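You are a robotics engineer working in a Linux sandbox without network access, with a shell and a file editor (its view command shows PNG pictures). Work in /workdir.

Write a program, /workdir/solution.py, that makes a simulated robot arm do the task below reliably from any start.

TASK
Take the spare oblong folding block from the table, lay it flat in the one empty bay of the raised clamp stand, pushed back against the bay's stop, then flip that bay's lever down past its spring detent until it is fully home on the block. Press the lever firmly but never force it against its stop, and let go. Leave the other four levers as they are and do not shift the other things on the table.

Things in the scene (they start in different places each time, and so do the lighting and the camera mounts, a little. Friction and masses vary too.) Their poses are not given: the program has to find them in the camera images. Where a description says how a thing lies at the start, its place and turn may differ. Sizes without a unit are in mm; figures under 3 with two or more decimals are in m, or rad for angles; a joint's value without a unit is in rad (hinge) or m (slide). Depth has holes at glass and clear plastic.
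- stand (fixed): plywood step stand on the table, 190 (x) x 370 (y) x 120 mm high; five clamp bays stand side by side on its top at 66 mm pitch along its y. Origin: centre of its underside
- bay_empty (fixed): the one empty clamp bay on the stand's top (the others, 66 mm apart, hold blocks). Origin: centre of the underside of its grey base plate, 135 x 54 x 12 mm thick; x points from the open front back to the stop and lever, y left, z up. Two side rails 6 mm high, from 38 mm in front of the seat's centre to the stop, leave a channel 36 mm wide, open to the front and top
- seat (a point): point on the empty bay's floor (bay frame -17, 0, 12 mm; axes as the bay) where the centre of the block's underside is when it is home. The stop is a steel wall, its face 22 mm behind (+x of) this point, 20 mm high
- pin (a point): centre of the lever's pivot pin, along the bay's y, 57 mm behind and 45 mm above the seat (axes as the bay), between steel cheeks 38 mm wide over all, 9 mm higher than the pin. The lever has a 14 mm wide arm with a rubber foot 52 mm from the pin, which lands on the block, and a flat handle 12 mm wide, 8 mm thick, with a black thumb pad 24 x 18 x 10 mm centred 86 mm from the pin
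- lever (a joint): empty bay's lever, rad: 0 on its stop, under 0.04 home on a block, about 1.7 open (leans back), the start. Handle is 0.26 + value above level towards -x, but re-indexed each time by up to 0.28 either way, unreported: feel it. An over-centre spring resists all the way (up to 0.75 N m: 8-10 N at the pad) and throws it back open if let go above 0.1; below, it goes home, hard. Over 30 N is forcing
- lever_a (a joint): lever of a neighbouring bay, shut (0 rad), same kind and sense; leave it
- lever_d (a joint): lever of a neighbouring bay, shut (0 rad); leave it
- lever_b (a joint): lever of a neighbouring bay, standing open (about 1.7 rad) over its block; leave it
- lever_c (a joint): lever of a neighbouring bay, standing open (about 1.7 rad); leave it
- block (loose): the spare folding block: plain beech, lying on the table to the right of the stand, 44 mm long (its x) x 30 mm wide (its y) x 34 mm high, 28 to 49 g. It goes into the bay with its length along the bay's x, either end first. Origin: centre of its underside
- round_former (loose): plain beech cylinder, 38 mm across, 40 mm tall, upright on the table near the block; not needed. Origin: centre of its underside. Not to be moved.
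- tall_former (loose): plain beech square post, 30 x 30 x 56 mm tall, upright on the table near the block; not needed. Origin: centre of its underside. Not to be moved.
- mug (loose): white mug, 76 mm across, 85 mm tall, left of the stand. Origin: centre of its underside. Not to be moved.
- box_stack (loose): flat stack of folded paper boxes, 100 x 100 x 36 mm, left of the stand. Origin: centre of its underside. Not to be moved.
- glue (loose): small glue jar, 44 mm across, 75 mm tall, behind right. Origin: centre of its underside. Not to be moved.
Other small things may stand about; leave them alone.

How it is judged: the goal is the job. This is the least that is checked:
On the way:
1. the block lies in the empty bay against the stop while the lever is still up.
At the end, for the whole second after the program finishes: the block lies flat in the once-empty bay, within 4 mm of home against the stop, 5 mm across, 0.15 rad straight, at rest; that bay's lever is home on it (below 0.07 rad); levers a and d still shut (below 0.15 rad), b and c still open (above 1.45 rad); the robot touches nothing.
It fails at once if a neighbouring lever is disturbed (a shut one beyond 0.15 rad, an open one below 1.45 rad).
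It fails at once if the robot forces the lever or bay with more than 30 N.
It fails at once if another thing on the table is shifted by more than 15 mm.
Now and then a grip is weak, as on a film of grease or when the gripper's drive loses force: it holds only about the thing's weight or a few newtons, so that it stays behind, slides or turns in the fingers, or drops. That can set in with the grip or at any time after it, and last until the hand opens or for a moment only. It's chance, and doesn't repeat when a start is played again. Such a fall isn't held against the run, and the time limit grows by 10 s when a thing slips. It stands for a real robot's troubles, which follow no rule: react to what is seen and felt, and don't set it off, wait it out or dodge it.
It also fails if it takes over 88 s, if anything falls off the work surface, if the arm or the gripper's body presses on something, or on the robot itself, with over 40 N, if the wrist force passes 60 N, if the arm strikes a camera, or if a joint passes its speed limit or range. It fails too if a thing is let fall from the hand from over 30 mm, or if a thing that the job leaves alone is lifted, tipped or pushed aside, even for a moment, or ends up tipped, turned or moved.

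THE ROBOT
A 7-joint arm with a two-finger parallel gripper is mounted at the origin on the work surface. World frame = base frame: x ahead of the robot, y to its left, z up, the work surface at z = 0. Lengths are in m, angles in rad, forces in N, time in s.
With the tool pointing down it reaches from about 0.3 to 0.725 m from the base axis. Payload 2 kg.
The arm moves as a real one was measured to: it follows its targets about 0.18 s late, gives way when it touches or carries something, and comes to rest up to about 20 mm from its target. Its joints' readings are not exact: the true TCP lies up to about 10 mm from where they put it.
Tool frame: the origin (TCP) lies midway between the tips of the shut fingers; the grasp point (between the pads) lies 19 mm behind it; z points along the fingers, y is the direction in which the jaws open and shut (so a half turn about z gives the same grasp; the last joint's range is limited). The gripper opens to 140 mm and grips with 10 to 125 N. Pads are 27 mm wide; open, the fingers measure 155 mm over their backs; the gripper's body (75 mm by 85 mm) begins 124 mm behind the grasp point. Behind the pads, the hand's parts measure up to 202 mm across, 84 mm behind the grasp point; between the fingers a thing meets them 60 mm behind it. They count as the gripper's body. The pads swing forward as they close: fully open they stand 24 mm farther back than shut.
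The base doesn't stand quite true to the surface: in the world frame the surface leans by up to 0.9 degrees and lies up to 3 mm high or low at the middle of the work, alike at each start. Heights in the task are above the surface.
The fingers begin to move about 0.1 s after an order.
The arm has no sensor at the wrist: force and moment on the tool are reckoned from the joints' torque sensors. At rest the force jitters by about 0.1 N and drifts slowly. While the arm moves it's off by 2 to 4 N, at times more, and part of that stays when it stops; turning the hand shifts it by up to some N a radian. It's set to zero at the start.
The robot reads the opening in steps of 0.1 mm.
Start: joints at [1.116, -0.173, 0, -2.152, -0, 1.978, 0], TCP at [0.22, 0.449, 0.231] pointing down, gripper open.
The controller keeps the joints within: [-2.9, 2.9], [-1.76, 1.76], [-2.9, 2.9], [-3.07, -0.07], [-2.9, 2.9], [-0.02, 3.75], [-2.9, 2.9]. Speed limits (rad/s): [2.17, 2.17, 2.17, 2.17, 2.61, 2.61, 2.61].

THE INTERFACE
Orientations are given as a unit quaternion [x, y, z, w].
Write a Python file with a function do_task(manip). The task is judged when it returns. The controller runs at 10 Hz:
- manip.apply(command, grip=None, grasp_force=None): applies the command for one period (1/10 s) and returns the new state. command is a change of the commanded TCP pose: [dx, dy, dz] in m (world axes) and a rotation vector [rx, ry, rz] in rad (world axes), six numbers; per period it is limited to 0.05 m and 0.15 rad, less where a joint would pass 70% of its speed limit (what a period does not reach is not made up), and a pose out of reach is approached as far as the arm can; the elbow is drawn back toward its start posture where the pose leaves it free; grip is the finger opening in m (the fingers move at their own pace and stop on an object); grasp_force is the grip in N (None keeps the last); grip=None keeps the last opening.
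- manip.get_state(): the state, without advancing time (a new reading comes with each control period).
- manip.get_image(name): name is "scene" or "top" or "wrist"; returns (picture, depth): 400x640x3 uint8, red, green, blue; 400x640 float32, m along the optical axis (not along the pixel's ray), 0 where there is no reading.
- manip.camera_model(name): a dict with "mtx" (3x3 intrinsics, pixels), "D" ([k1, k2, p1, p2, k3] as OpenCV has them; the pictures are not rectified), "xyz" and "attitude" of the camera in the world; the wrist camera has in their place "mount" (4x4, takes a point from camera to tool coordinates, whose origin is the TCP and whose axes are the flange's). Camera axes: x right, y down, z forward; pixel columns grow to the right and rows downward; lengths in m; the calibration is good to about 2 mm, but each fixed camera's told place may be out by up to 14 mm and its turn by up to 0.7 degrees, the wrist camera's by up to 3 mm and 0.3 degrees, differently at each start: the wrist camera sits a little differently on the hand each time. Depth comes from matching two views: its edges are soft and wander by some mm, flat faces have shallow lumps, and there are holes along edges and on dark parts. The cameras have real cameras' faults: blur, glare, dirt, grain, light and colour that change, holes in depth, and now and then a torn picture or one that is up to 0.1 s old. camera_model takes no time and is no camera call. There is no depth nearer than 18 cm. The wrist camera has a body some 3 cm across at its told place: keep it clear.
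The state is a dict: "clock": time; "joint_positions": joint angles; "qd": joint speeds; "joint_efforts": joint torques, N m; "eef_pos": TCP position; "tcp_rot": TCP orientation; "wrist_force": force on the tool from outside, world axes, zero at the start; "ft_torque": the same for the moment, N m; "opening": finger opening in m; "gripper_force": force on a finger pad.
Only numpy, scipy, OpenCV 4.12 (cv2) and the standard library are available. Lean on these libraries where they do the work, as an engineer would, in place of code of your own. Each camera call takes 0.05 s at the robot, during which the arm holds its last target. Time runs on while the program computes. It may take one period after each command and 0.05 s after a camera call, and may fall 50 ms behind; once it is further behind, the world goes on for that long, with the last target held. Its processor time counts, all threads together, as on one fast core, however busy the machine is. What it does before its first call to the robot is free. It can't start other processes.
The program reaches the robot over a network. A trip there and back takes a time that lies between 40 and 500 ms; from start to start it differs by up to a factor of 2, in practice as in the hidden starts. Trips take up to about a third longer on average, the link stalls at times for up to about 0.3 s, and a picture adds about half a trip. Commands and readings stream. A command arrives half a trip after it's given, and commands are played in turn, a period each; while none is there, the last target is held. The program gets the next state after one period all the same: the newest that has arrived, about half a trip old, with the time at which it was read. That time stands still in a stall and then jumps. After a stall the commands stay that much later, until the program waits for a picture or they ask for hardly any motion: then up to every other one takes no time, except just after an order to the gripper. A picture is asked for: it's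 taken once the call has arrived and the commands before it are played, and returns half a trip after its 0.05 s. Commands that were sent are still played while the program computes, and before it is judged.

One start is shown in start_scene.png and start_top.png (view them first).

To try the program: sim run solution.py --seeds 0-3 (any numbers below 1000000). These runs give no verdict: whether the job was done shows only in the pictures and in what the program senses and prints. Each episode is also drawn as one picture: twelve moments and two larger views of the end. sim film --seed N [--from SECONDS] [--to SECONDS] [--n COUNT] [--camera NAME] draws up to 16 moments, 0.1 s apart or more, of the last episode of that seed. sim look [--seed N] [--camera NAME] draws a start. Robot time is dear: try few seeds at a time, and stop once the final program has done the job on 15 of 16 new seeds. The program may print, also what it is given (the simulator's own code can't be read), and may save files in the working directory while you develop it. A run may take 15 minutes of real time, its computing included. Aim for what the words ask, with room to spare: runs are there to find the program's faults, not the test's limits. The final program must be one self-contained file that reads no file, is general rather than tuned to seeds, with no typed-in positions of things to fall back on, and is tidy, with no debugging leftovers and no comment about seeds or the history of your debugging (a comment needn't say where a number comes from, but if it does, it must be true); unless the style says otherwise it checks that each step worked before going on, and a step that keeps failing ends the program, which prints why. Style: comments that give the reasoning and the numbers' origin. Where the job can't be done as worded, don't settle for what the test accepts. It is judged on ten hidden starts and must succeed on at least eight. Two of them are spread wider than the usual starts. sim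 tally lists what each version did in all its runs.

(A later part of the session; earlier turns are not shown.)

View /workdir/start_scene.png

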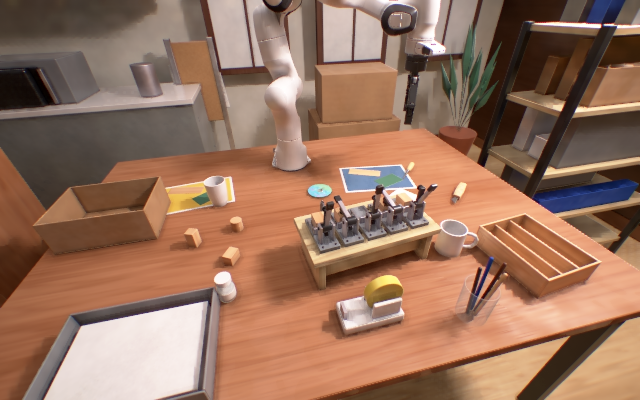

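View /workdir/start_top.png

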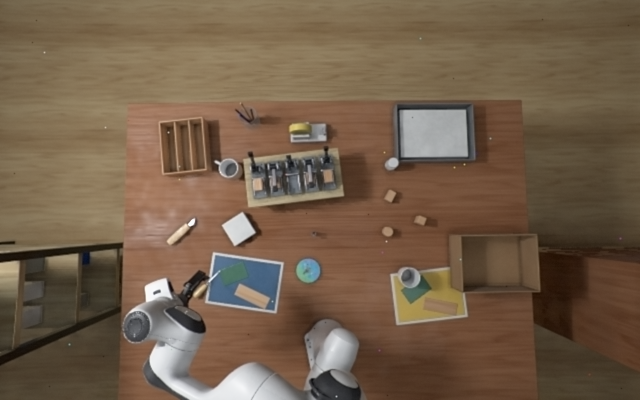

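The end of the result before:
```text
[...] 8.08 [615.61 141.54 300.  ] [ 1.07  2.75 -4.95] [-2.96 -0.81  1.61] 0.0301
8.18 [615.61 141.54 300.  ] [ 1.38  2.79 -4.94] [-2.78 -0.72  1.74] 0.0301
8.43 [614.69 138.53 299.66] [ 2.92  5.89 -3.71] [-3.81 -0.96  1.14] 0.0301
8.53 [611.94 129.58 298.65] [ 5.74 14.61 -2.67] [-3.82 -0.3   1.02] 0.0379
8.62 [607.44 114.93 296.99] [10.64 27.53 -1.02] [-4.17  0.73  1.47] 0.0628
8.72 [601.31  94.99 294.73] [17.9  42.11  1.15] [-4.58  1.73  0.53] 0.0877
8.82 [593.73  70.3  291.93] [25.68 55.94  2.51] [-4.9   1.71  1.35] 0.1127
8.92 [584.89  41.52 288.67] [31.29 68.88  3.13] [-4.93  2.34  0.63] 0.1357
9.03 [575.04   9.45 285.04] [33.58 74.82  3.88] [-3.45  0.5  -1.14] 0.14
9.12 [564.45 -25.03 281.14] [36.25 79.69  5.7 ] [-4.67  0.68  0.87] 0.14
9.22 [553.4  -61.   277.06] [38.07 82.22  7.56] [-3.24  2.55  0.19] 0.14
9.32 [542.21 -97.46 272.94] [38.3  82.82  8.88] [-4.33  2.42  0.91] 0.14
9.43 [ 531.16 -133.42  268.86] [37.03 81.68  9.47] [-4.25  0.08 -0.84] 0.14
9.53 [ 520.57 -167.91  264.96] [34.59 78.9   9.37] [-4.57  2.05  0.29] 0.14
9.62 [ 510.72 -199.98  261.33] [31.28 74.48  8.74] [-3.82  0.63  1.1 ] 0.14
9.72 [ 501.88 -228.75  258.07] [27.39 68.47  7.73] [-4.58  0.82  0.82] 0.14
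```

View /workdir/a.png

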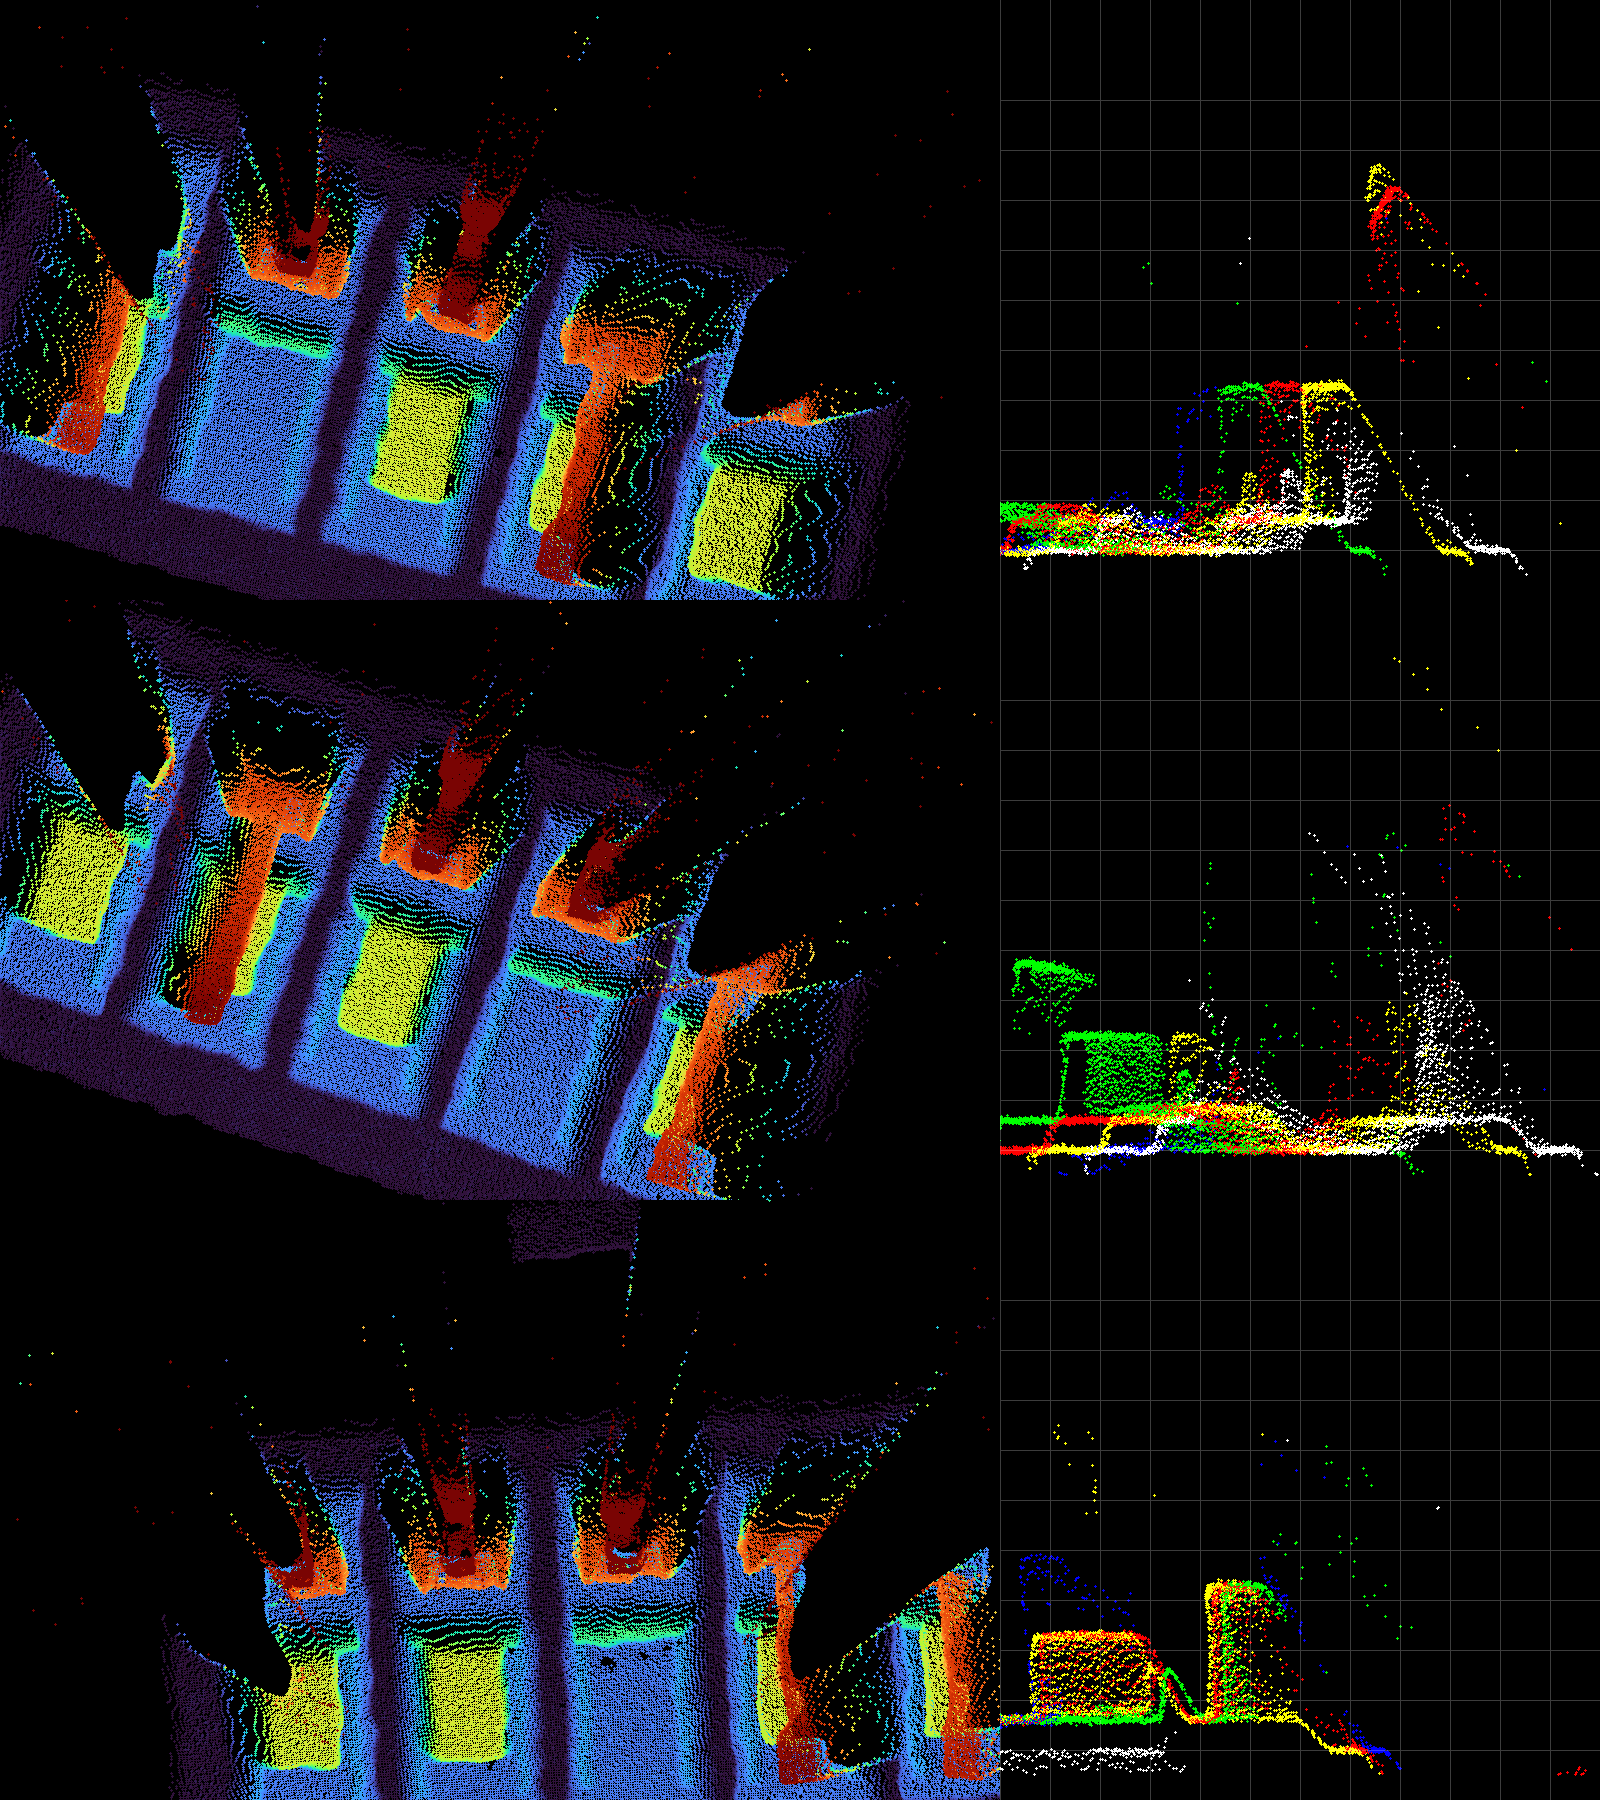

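```bash
cd /workdir; cat > v3.py <<'E'
import pickle,numpy as np,cv2
np.set_printoptions(precision=0,suppress=True,linewidth=220)
o=pickle.load(open('d/ex1_0.508.pkl','rb'))
n,(im,d),cm,s=o['shots'][2]
print(d[190,105:135]*1000);print(d[190,180:340]*1000);print(d[90:290,230]*1000);print(d[150:290,298]*1000)
o2=cv2.applyColorMap(np.clip((.40-d)/.18*255,0,255).astype(np.uint8),cv2.COLORMAP_TURBO);o2[d==0]=0
cv2.imwrite('a.png',np.vstack([cv2.resize(x[90:390,110:500],None,fx=3,fy=3,interpolation=cv2.INTER_NEAREST) for x in(im[...,::-1],o2)]))
E
python3 v3.py; for s in $(seq 10 29); do sim look --seed $s --camera top; done | tail -3; ls pics
```

View /workdir/a.png

```text
[490. 489. 487. 489. 489. 489. 489. 488. 488. 487. 489. 488. 488. 487. 483.   0.   0.   0.   0. 372. 366. 365. 361. 352.   0.   0. 309. 299. 295. 294.]
[350. 347. 346. 346. 346. 347. 347.   0. 350. 350. 351. 353. 356. 358. 359. 361. 364. 364. 365. 365. 364. 363. 362. 363. 360. 357. 351. 347. 347. 345. 346. 345. 347. 348. 350. 350. 352. 350. 351. 351. 350. 350. 351.
 352. 350. 350. 350. 350. 350. 350. 350. 351. 351. 350. 350. 350. 350. 351. 352. 352. 350. 351. 350. 351. 351. 352. 351. 351. 349. 349. 346. 346. 345. 345. 346. 348. 350. 351. 353. 353. 356. 359. 361. 361. 362. 362.
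 362. 361. 361. 361. 358. 354. 350. 347. 345. 344. 345. 341. 340. 338.   0. 328. 322. 316. 314. 314. 316. 314. 314. 314. 314. 315. 314. 315. 316. 315. 314. 314. 314. 314. 315. 316. 315. 314. 316. 316. 315. 314. 314.
 314. 315. 315. 317. 318. 323.   0. 338. 343. 346. 346. 343. 343. 343. 346. 347. 347. 350. 353. 357. 358. 361. 361. 361. 360. 362. 360. 362. 362. 360. 358.]
[457. 459. 459. 459. 459. 460. 461. 459. 461. 460. 457.   0.   0.   0. 377. 360. 353. 347. 347. 345. 346. 346. 346. 346. 347. 346. 348. 349. 348. 348. 348. 350. 348. 350. 350. 350. 350. 349. 349. 350. 351. 351. 351.
 350. 346. 344. 343. 341. 339. 341. 340. 342. 341. 341. 341. 342. 341. 342. 341. 343. 343. 342. 343. 344. 344. 346. 343. 343. 344. 344. 344. 344. 344. 345. 344. 343. 345. 346. 345. 347. 345. 346. 349. 347. 347. 348.
 347. 348. 348. 349. 349. 349. 349. 349. 352. 350. 351. 349. 350. 351. 350. 351. 350. 351. 351. 352. 351. 352. 352. 352. 352. 355.   0. 354. 354. 354. 353. 351. 348. 345. 343. 339. 337. 336. 336. 335. 337. 339. 347.
 351. 354.   0. 359. 358. 358. 357. 359. 359. 361. 359. 359. 361. 360. 361. 361. 361. 362. 362. 362. 360. 361. 361. 357. 352. 345. 337. 329. 322. 315. 314. 311. 310. 310. 309. 310. 309. 309. 308. 310. 310. 309. 310.
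 310. 309. 309. 309. 310. 309. 311. 318.   0.   0.   0. 375. 380. 383. 383. 382. 383. 384. 384. 383. 384. 387. 401.   0. 478. 508. 516. 516.]
[340. 341. 343. 342. 343. 343. 344. 344. 344. 344. 343. 345. 344. 344. 344. 343. 341. 337. 333. 325. 318. 315. 313. 313. 311. 313. 313. 313. 314. 313. 312. 313. 315. 314. 314. 315. 315. 315. 313. 315. 314. 314. 315.
 317. 316. 315. 316. 317. 317. 317. 316. 317. 317. 318. 317. 319. 317. 317. 320. 320. 320. 319. 319. 320. 320. 321. 320. 320. 321. 322. 324. 330. 333. 338. 344. 351. 353. 357. 357. 358. 358. 358. 359. 358. 359. 358.
 360. 359. 359. 360. 359. 361. 360. 360. 360. 359. 353. 345. 336. 326. 318. 312. 310. 309. 310. 309. 306. 308. 306. 306. 306. 306. 305. 305. 302. 301. 299. 297. 297. 294. 295. 294. 291. 292. 293. 293. 296. 300. 306.
 313. 312. 310. 307.   0. 302.   0.   0.   0.   0.   0.]
picture: /workdir/pics/look_18.png
picture: /workdir/pics/look_19.png
picture: /workdir/pics/look_20.png
film_4_0.png
film_4_1.png
film_4_2.png
film_4_3.png
film_7_0.png
film_7_1.png
film_7_2.png
look_1.png
look_10.png
look_11.png
look_12.png
look_13.png
look_14.png
look_15.png
look_16.png
look_17.png
look_18.png
look_19.png
look_2.png
look_20.png
look_3.png
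look_4.png
look_5.png
look_6.png
look_7.png
look_8.png
look_9.png
```

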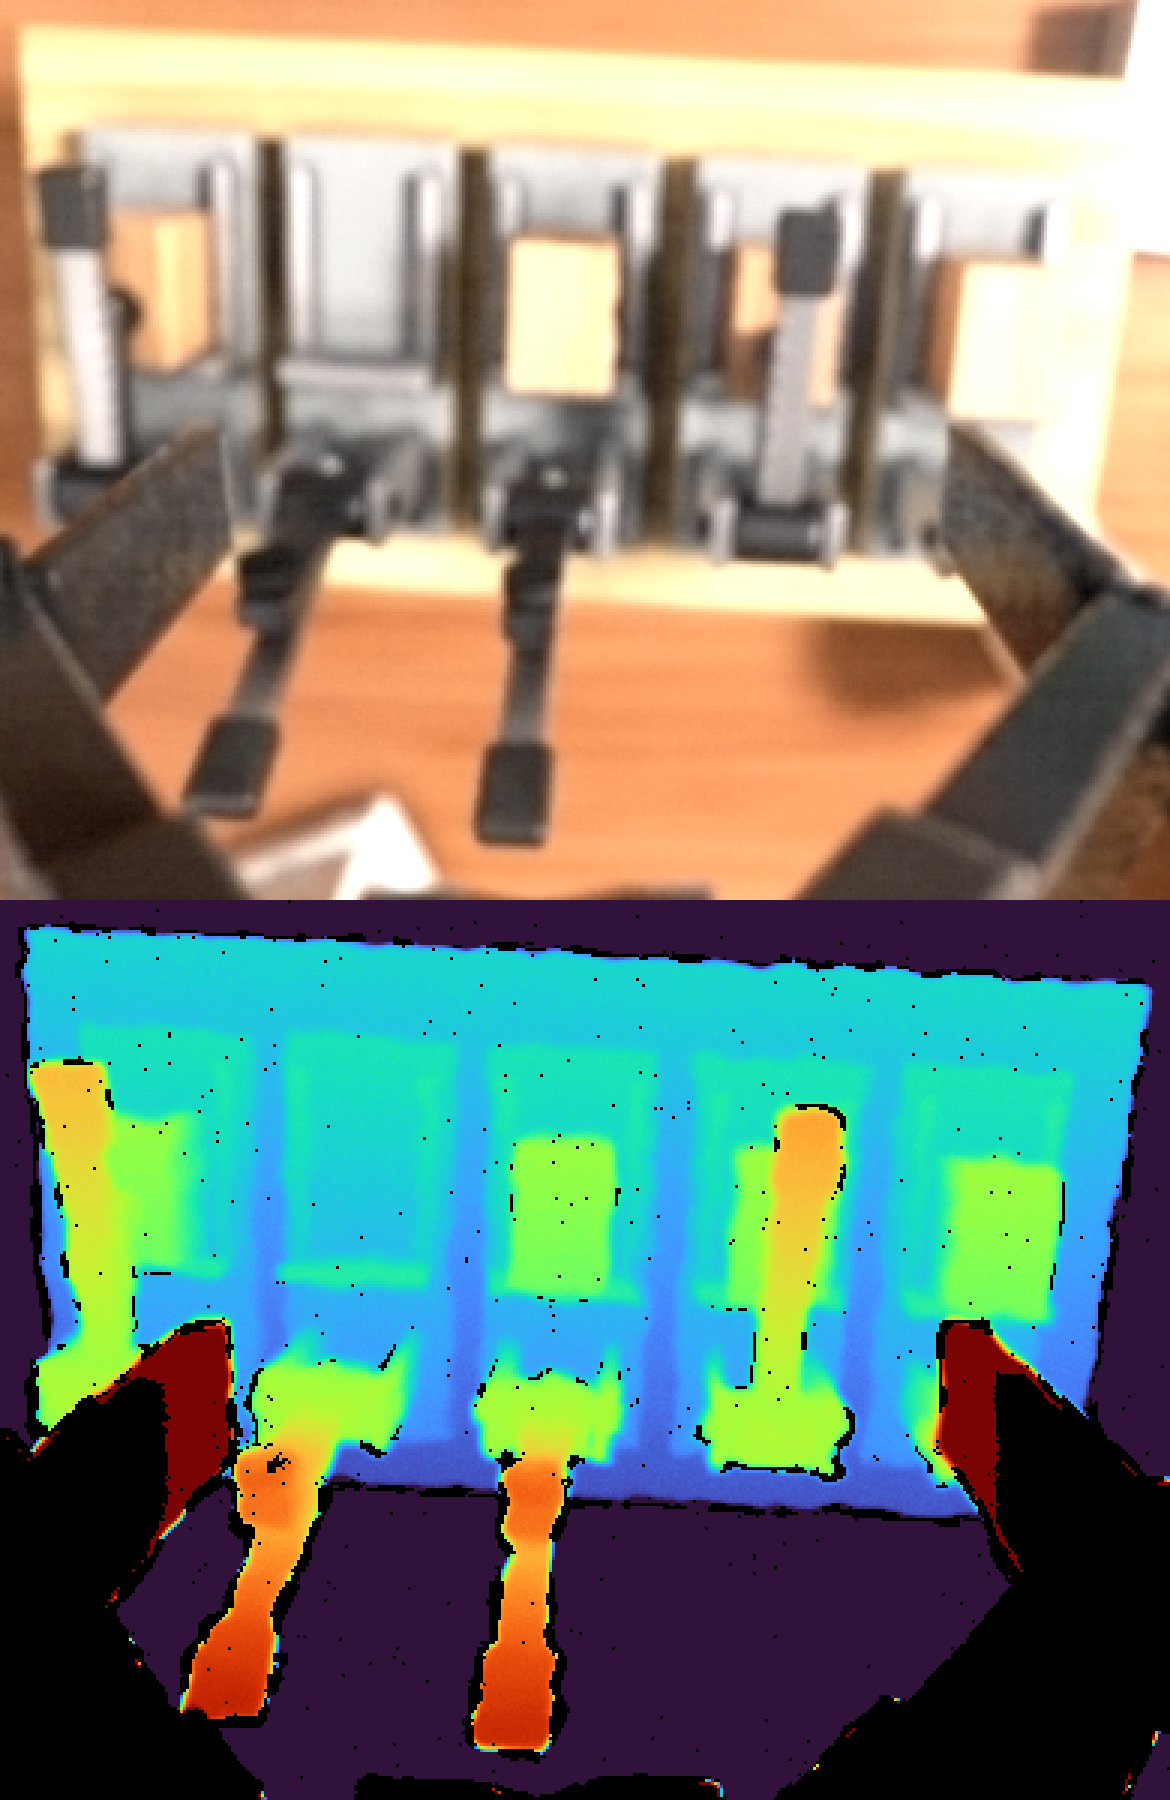

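```bash
cd /workdir; python3 -c "
import cv2,numpy as np
I=[cv2.imread('pics/look_%d.png'%i) for i in range(1,21)];print(I[0].shape)
I=[cv2.resize(x,(640,400))[95:305,200:520] for x in I]
cv2.imwrite('a.png',cv2.resize(np.vstack([np.hstack(I[i:i+4]) for i in range(0,20,4)]),None,fx=1.4,fy=1.4,interpolation=cv2.INTER_CUBIC))"
```

View /workdir/a.png

```text
(400, 640, 3)
```

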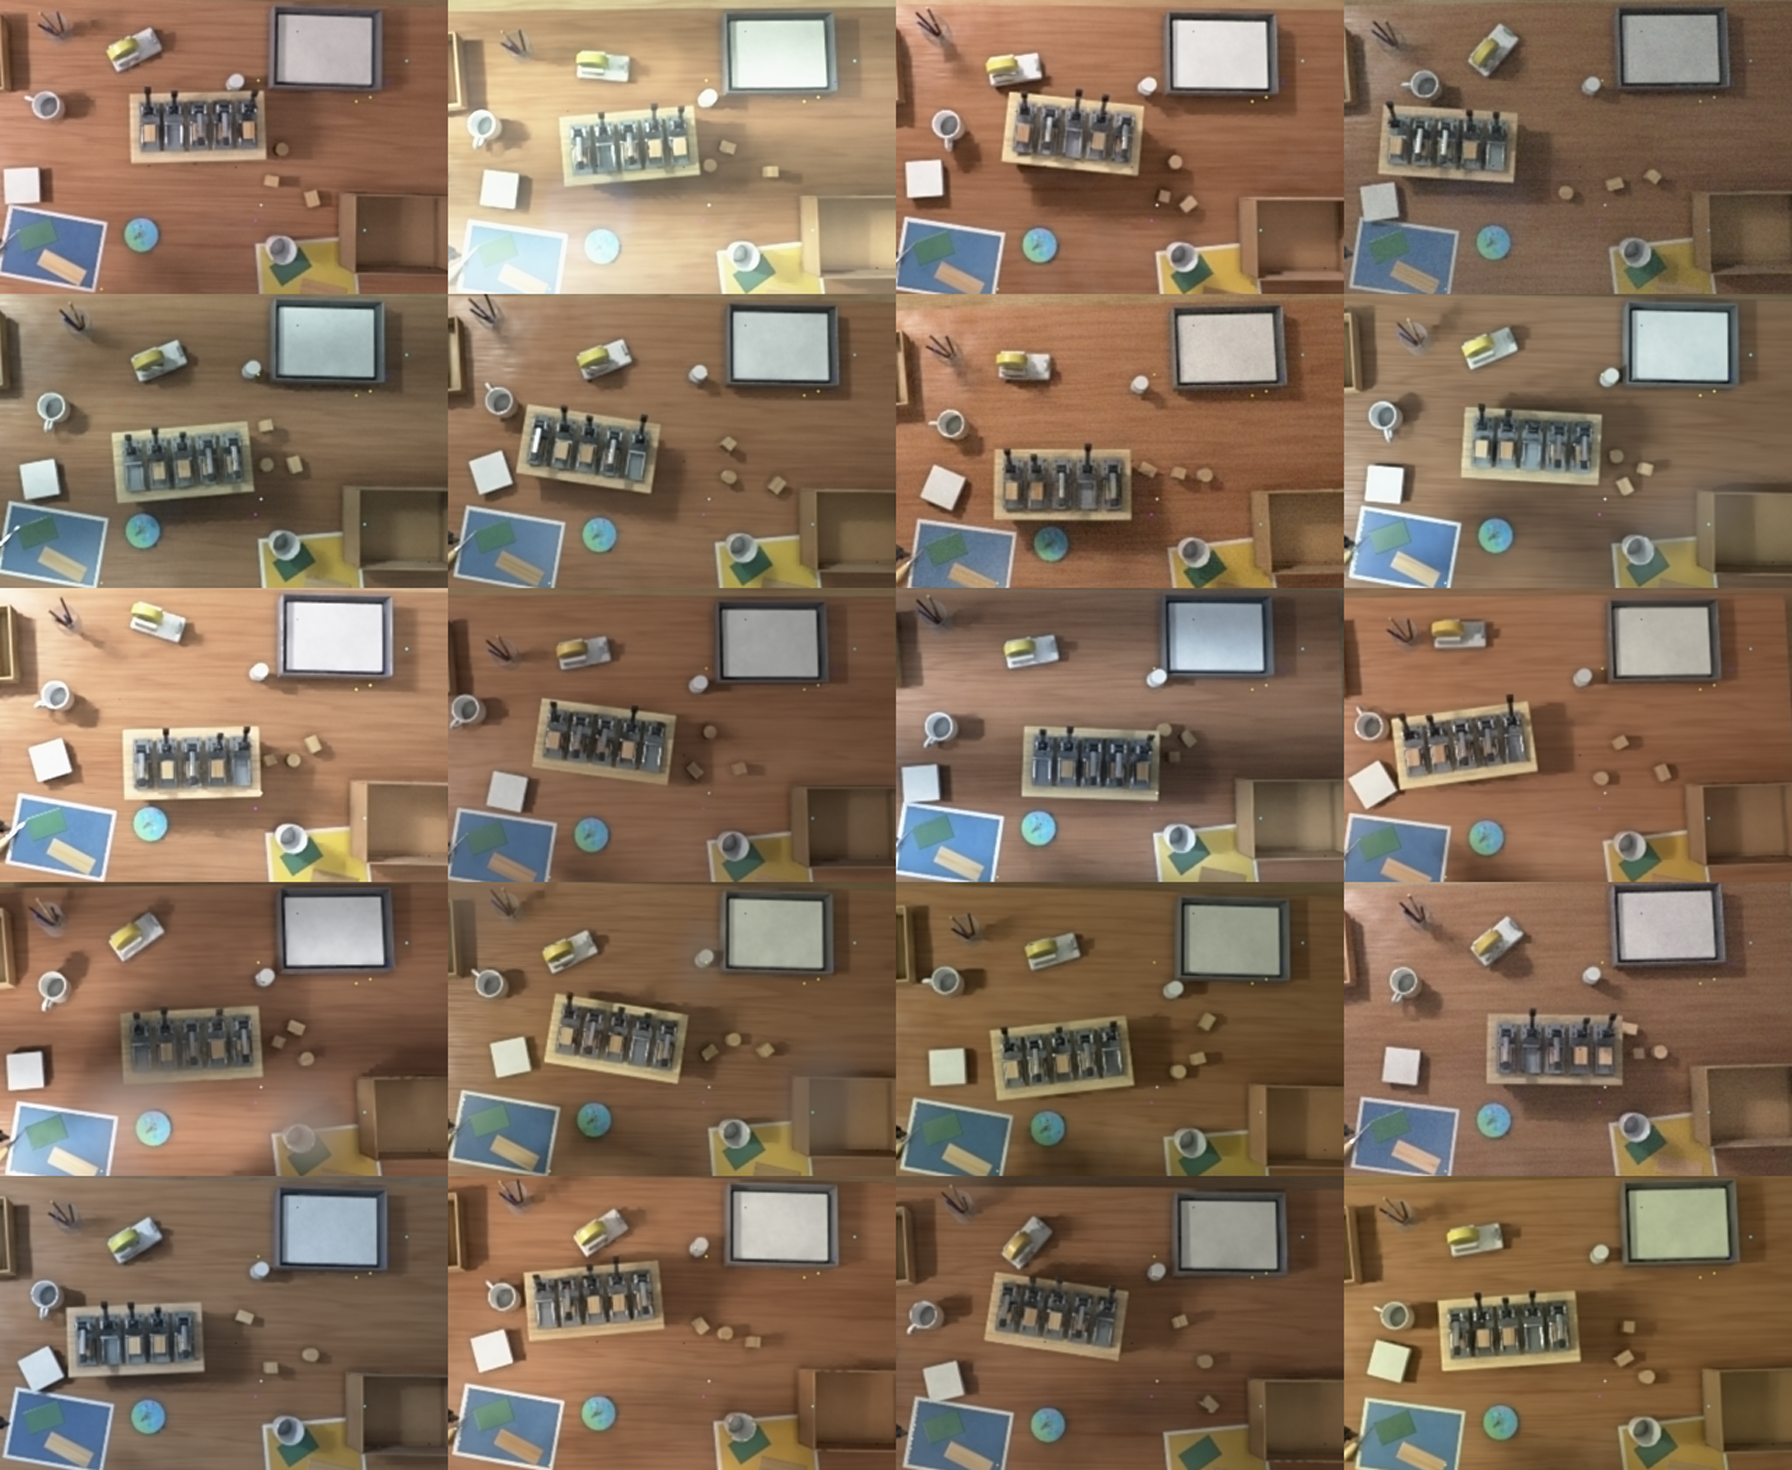

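```bash
cd /workdir; cat > vis.py <<'E'
import itertools
import cv2
import numpy as np
from scipy.spatial.transform import Rotation

MM = 1e-3
def pose(xyz=(0, 0, 0), yaw=0.0, pitch=0.0, roll=0.0):
    T = np.eye(4)
    T[:3, :3] = Rotation.from_euler("ZYX", [yaw, pitch, roll]).as_matrix()
    T[:3, 3] = xyz
    return T
def from_quat(xyz, quat):
    T = pose(xyz)
    T[:3, :3] = Rotation.from_quat(quat).as_matrix()
    return T
inv=np.linalg.inv
def carry(T, points):
    return points @ T[:3, :3].T + T[:3, 3]
def box(x, y, z):
    return np.array([x, y, z], float).T * MM
def pixel_rays(model):
    v, u = np.mgrid[:400, :640].astype(np.float32)
    xy = cv2.undistortPoints(np.dstack([u, v]).reshape(-1, 1, 2), model["mtx"], model["D"])
    return np.dstack([xy.reshape(400, 640, 2), np.ones_like(u)])
CORNERS = np.array(list(itertools.product((0, 1), repeat=3)))
class View:
    def __init__(self, depth, model, rays, camera):
        self.depth, self.model, self.rays, self.camera = depth, model, rays, camera
        self.valid = depth > 0
    def points(self, frame=np.eye(4)):
        return carry((inv(frame) @ self.camera).astype(np.float32), self.rays * self.depth[..., None])
    def window(self, to_camera, bounds, margin):
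        p = carry(to_camera, bounds[CORNERS, [0, 1, 2]])
        K = self.model["mtx"]
        uv = p[:, :2] / np.maximum(p[:, 2:], 0.05) * K.diagonal()[:2] + K[:2, 2]
        lo = np.clip(uv.min(0) - margin, 0, [640, 400]).astype(int)
        hi = np.clip(uv.max(0) + margin, 0, [640, 400]).astype(int)
        return np.s_[lo[1]:hi[1], lo[0]:hi[0]]
    def render(self, boxes, frame):
        eye = (inv(frame) @ self.camera).astype(np.float32)
        depth = np.full(self.depth.shape, 2.0, np.float32)
        for b in boxes:
            win = self.window(inv(eye), b, 10)
            near, far = 0, 9
            for axis in range(3):
                step = 1 / (self.rays[win] @ eye[axis, :3] + np.float32(1e-9))
                t0, t1 = (np.float32(edge - eye[axis, 3]) * step for edge in b[:, axis])
                near, far = np.maximum(near, np.minimum(t0, t1)), np.minimum(far, np.maximum(t0, t1))
            depth[win] = np.where(near < far, np.minimum(depth[win], near), depth[win])
        return depth
    def fit(self, boxes, frame, bounds, blurs=(5,3,3,0,0,0,0), free=range(6), FAT=3, SIG=1.7, dbg=False):
        f = self.model["mtx"][0, 0]; free=list(free)
        for extra in blurs:
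            to_camera = inv(self.camera) @ frame
            win = self.window(to_camera, bounds, 4)
            want = self.render(boxes, frame)[win]
            want = cv2.GaussianBlur(cv2.erode(want, np.ones((FAT, FAT))), (0, 0), SIG)
            seen, valid = self.depth[win], self.valid[win]
            rays=self.rays[win]
            if extra:
                ok=(valid&(seen>want-.04)).astype(np.float32)
                w = cv2.GaussianBlur(ok, (0, 0), extra) + 1e-6
                seen = cv2.GaussianBlur(seen*ok, (0, 0), extra) / w
                want = cv2.GaussianBlur(want*ok, (0, 0), extra) / w
                valid=ok>0
            dv, du = np.gradient(want)
            local = carry(inv(to_camera), rays * want[..., None])
            use = valid & np.all((local > bounds[0]) & (local < bounds[1]), axis=2)
            z, r, du, dv, p = want[use], rays[use], du[use], dv[use], local[use]
            gu, gv = du * f / z, dv * f / z
            g = np.c_[-gu, -gv, 1 + gu * r[:, 0] + gv * r[:, 1]] @ to_camera[:3, :3]
            J = np.c_[g, np.cross(p, g)][:, free]
            error = seen[use] - z
            noise = np.hypot(1.2 * MM, max(1.5, extra) * np.hypot(du, dv))
            w = 1 / noise / np.sqrt(1 + (error / noise / 2) ** 2)
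            step = np.zeros(6)
            A=J * w[:, None]
            step[free] = np.linalg.solve(A.T@A, A.T@(error * w))
            frame = frame @ from_quat(step[:3], Rotation.from_rotvec(step[3:]).as_quat())
            if dbg: print(step*1000)
        self.res=np.zeros(use.shape);self.res[use]=error
        return frame, np.mean(np.abs(error) < 2.5 * noise), np.mean(np.log1p((error/noise/2)**2))
E
cat > v4.py <<'E'
import pickle,glob,time
from vis import *
np.set_printoptions(precision=2,suppress=True,linewidth=200)
def model(empty,ox=0,rail=24,stopw=25,stopt=11,ch=10):
    B=[box((-500,500),(-500,500),(-130,-120)),box((-95-ox,95-ox),(-185,185),(-15,0))]
    for i in range(5):
        o=np.array([0,(i-2)*.066,0])
        b=[box((-67.5,67.5),(-27,27),(0,12)),box((-55,5),(18,rail),(12,18)),box((-55,5),(-rail,-18),(12,18)),box((5,stopt),(-stopw,stopw),(12,32)),
           box((40-ch,40+ch),(-19,19),(50,66))]
        if i!=empty:b.append(box((-39,5),(-15,15),(12,46)))
        B+=[x+o for x in b]
    return B
rows=[]
for f,c,e in (('d/ex1_0.508.pkl',(.508,.171,-.015),1),('d/ex1_0.635.pkl',(.635,.144,.12),2),('d/ex1_0.477.pkl',(.477,.1325,.107),3)):
  o=pickle.load(open(f,'rb'));row=[]
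  F=pose((c[0],c[1],.125),c[2])
  if c[0]==.635: e=2
  for j,(n,(im,d),cm,s) in enumerate(o['shots'][1:5]):
    V=View(d,cm,pixel_rays(cm),from_quat(s['eef_pos'],s['tcp_rot'])@cm['mount'])
    t=time.time()
    bd=box((-110,110),(-200,200),(-125,70))
    if j==0: F,_,_=V.fit(model(e),F,bd,blurs=(10,10,8,8,6,6),free=(0,1,2,5))
    F,q,c2=V.fit(model(e),F,box((-80,20),(-175,175),(-5,50)))
    print(f,j,F[:3,3]*1000,Rotation.from_matrix(F[:3,:3]).as_rotvec()*1000,q,c2,time.time()-t)
    if j==1:
        for kw in (dict(FAT=1),dict(FAT=2),dict(FAT=3),dict(FAT=5),dict(FAT=1,SIG=1.2),dict(FAT=1,SIG=2.2),dict(SIG=1.2),dict(SIG=2.2)):
            G,q,c2=V.fit(model(e),F,box((-80,20),(-175,175),(-5,50)),blurs=(0,0,0),**kw);print('   ',kw,q,c2,G[:3,3]*1000)
    if j in(0,1):
        w=cv2.GaussianBlur(cv2.erode(V.render(model(e),F),np.ones((3,3))),(0,0),1.7)
        r=cv2.applyColorMap(np.clip((d-w)/.02*255+128,0,255).astype(np.uint8),cv2.COLORMAP_TURBO);r[d==0]=0
        row.append(cv2.resize(r[60:330,100:520],None,fx=2,fy=2))
  rows.append(np.hstack(row))
cv2.imwrite('a.png',np.vstack(rows))
E
OMP_NUM_THREADS=1 python3 v4.py
```

View /workdir/a.png

```text
d/ex1_0.508.pkl 0 [504.95 150.93 127.18] [ -3.91  -8.81 -45.85] 0.885161644695543 0.52674276 0.18585991859436035
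d/ex1_0.508.pkl 1 [504.07 152.85 127.2 ] [ -3.73 -11.22 -44.86] 0.88439454235361 0.5241099 0.09459686279296875
    {'FAT': 1} 0.9054438813279426 0.44917238 [503.45 152.98 127.95]
    {'FAT': 2} 0.8988719347597534 0.47677162 [503.29 152.44 127.47]
    {'FAT': 3} 0.8845366685616828 0.52379227 [504.05 152.85 127.2 ]
    {'FAT': 5} 0.8332248663025947 0.6545 [504.81 152.6  126.58]
    {'FAT': 1, 'SIG': 1.2} 0.899404235911177 0.4660348 [503.39 152.98 127.92]
    {'FAT': 1, 'SIG': 2.2} 0.9070308950477056 0.456378 [503.49 152.98 127.96]
    {'SIG': 1.2} 0.8714285714285714 0.5460497 [504.   152.83 127.2 ]
    {'SIG': 2.2} 0.8910301827972226 0.5231594 [504.06 152.86 127.18]
d/ex1_0.508.pkl 2 [504.29 153.64 127.68] [ -2.57 -13.61 -43.04] 0.8669710244365862 0.63656956 0.10035562515258789
d/ex1_0.508.pkl 3 [504.51 151.88 127.45] [ -3.21  -9.2  -45.6 ] 0.8904638294965503 0.5051988 0.08317160606384277
d/ex1_0.635.pkl 0 [652.92 111.9  126.41] [ -2.68  -7.53 115.39] 0.6331055308328035 1.0587062 0.21747803688049316
d/ex1_0.635.pkl 1 [652.99 107.01 126.74] [ -5.17 -14.13 122.26] 0.8728754568130402 0.563195 0.09274864196777344
    {'FAT': 1} 0.8977745454545455 0.48284954 [652.28 107.22 127.41]
    {'FAT': 2} 0.8910626687178892 0.5108821 [652.25 106.62 126.94]
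    {'FAT': 3} 0.8729877889607565 0.56198305 [652.98 107.   126.74]
    {'FAT': 5} 0.822644016871786 0.69172496 [653.87 106.6  126.24]
    {'FAT': 1, 'SIG': 1.2} 0.895017793594306 0.4996976 [652.25 107.19 127.36]
    {'FAT': 1, 'SIG': 2.2} 0.8991611273983339 0.48763847 [652.3  107.24 127.47]
    {'SIG': 1.2} 0.865484152369875 0.58044684 [652.94 106.92 126.71]
    {'SIG': 2.2} 0.8799826187717266 0.561107 [652.97 107.07 126.75]
d/ex1_0.635.pkl 2 [653.88 107.71 127.34] [ -4.28 -17.59 121.47] 0.8627280381700814 0.6378938 0.1029353141784668
d/ex1_0.635.pkl 3 [654.39 106.23 127.34] [ -4.57 -13.43 120.66] 0.877127321516842 0.5513559 0.09981226921081543
d/ex1_0.477.pkl 0 [475.04 115.48 122.15] [ 1.55 -8.65 71.58] 0.8821914489886552 0.54664546 0.1830739974975586
d/ex1_0.477.pkl 1 [474.23 117.35 122.5 ] [  3.35 -10.3   73.9 ] 0.8779980062159151 0.55535614 0.0974280834197998
    {'FAT': 1} 0.8964504858929567 0.48395652 [473.65 117.55 123.23]
    {'FAT': 2} 0.892172079538466 0.5081918 [473.55 116.93 122.76]
    {'FAT': 3} 0.8781882145998241 0.554885 [474.21 117.35 122.5 ]
    {'FAT': 5} 0.8242005135387488 0.67767006 [474.98 117.13 121.89]
    {'FAT': 1, 'SIG': 1.2} 0.8897318278052223 0.5044867 [473.62 117.53 123.21]
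    {'FAT': 1, 'SIG': 2.2} 0.898021978021978 0.48828766 [473.68 117.56 123.25]
    {'SIG': 1.2} 0.865686994856723 0.577136 [474.16 117.32 122.5 ]
    {'SIG': 2.2} 0.8843849548470059 0.5548223 [474.23 117.38 122.48]
d/ex1_0.477.pkl 2 [474.63 118.07 122.98] [  3.88 -10.94  78.41] 0.8558735350231671 0.7069245 0.09267640113830566
d/ex1_0.477.pkl 3 [474.89 116.91 122.66] [ 3.89 -9.4  74.25] 0.8852223313227662 0.53330743 0.08165264129638672
```

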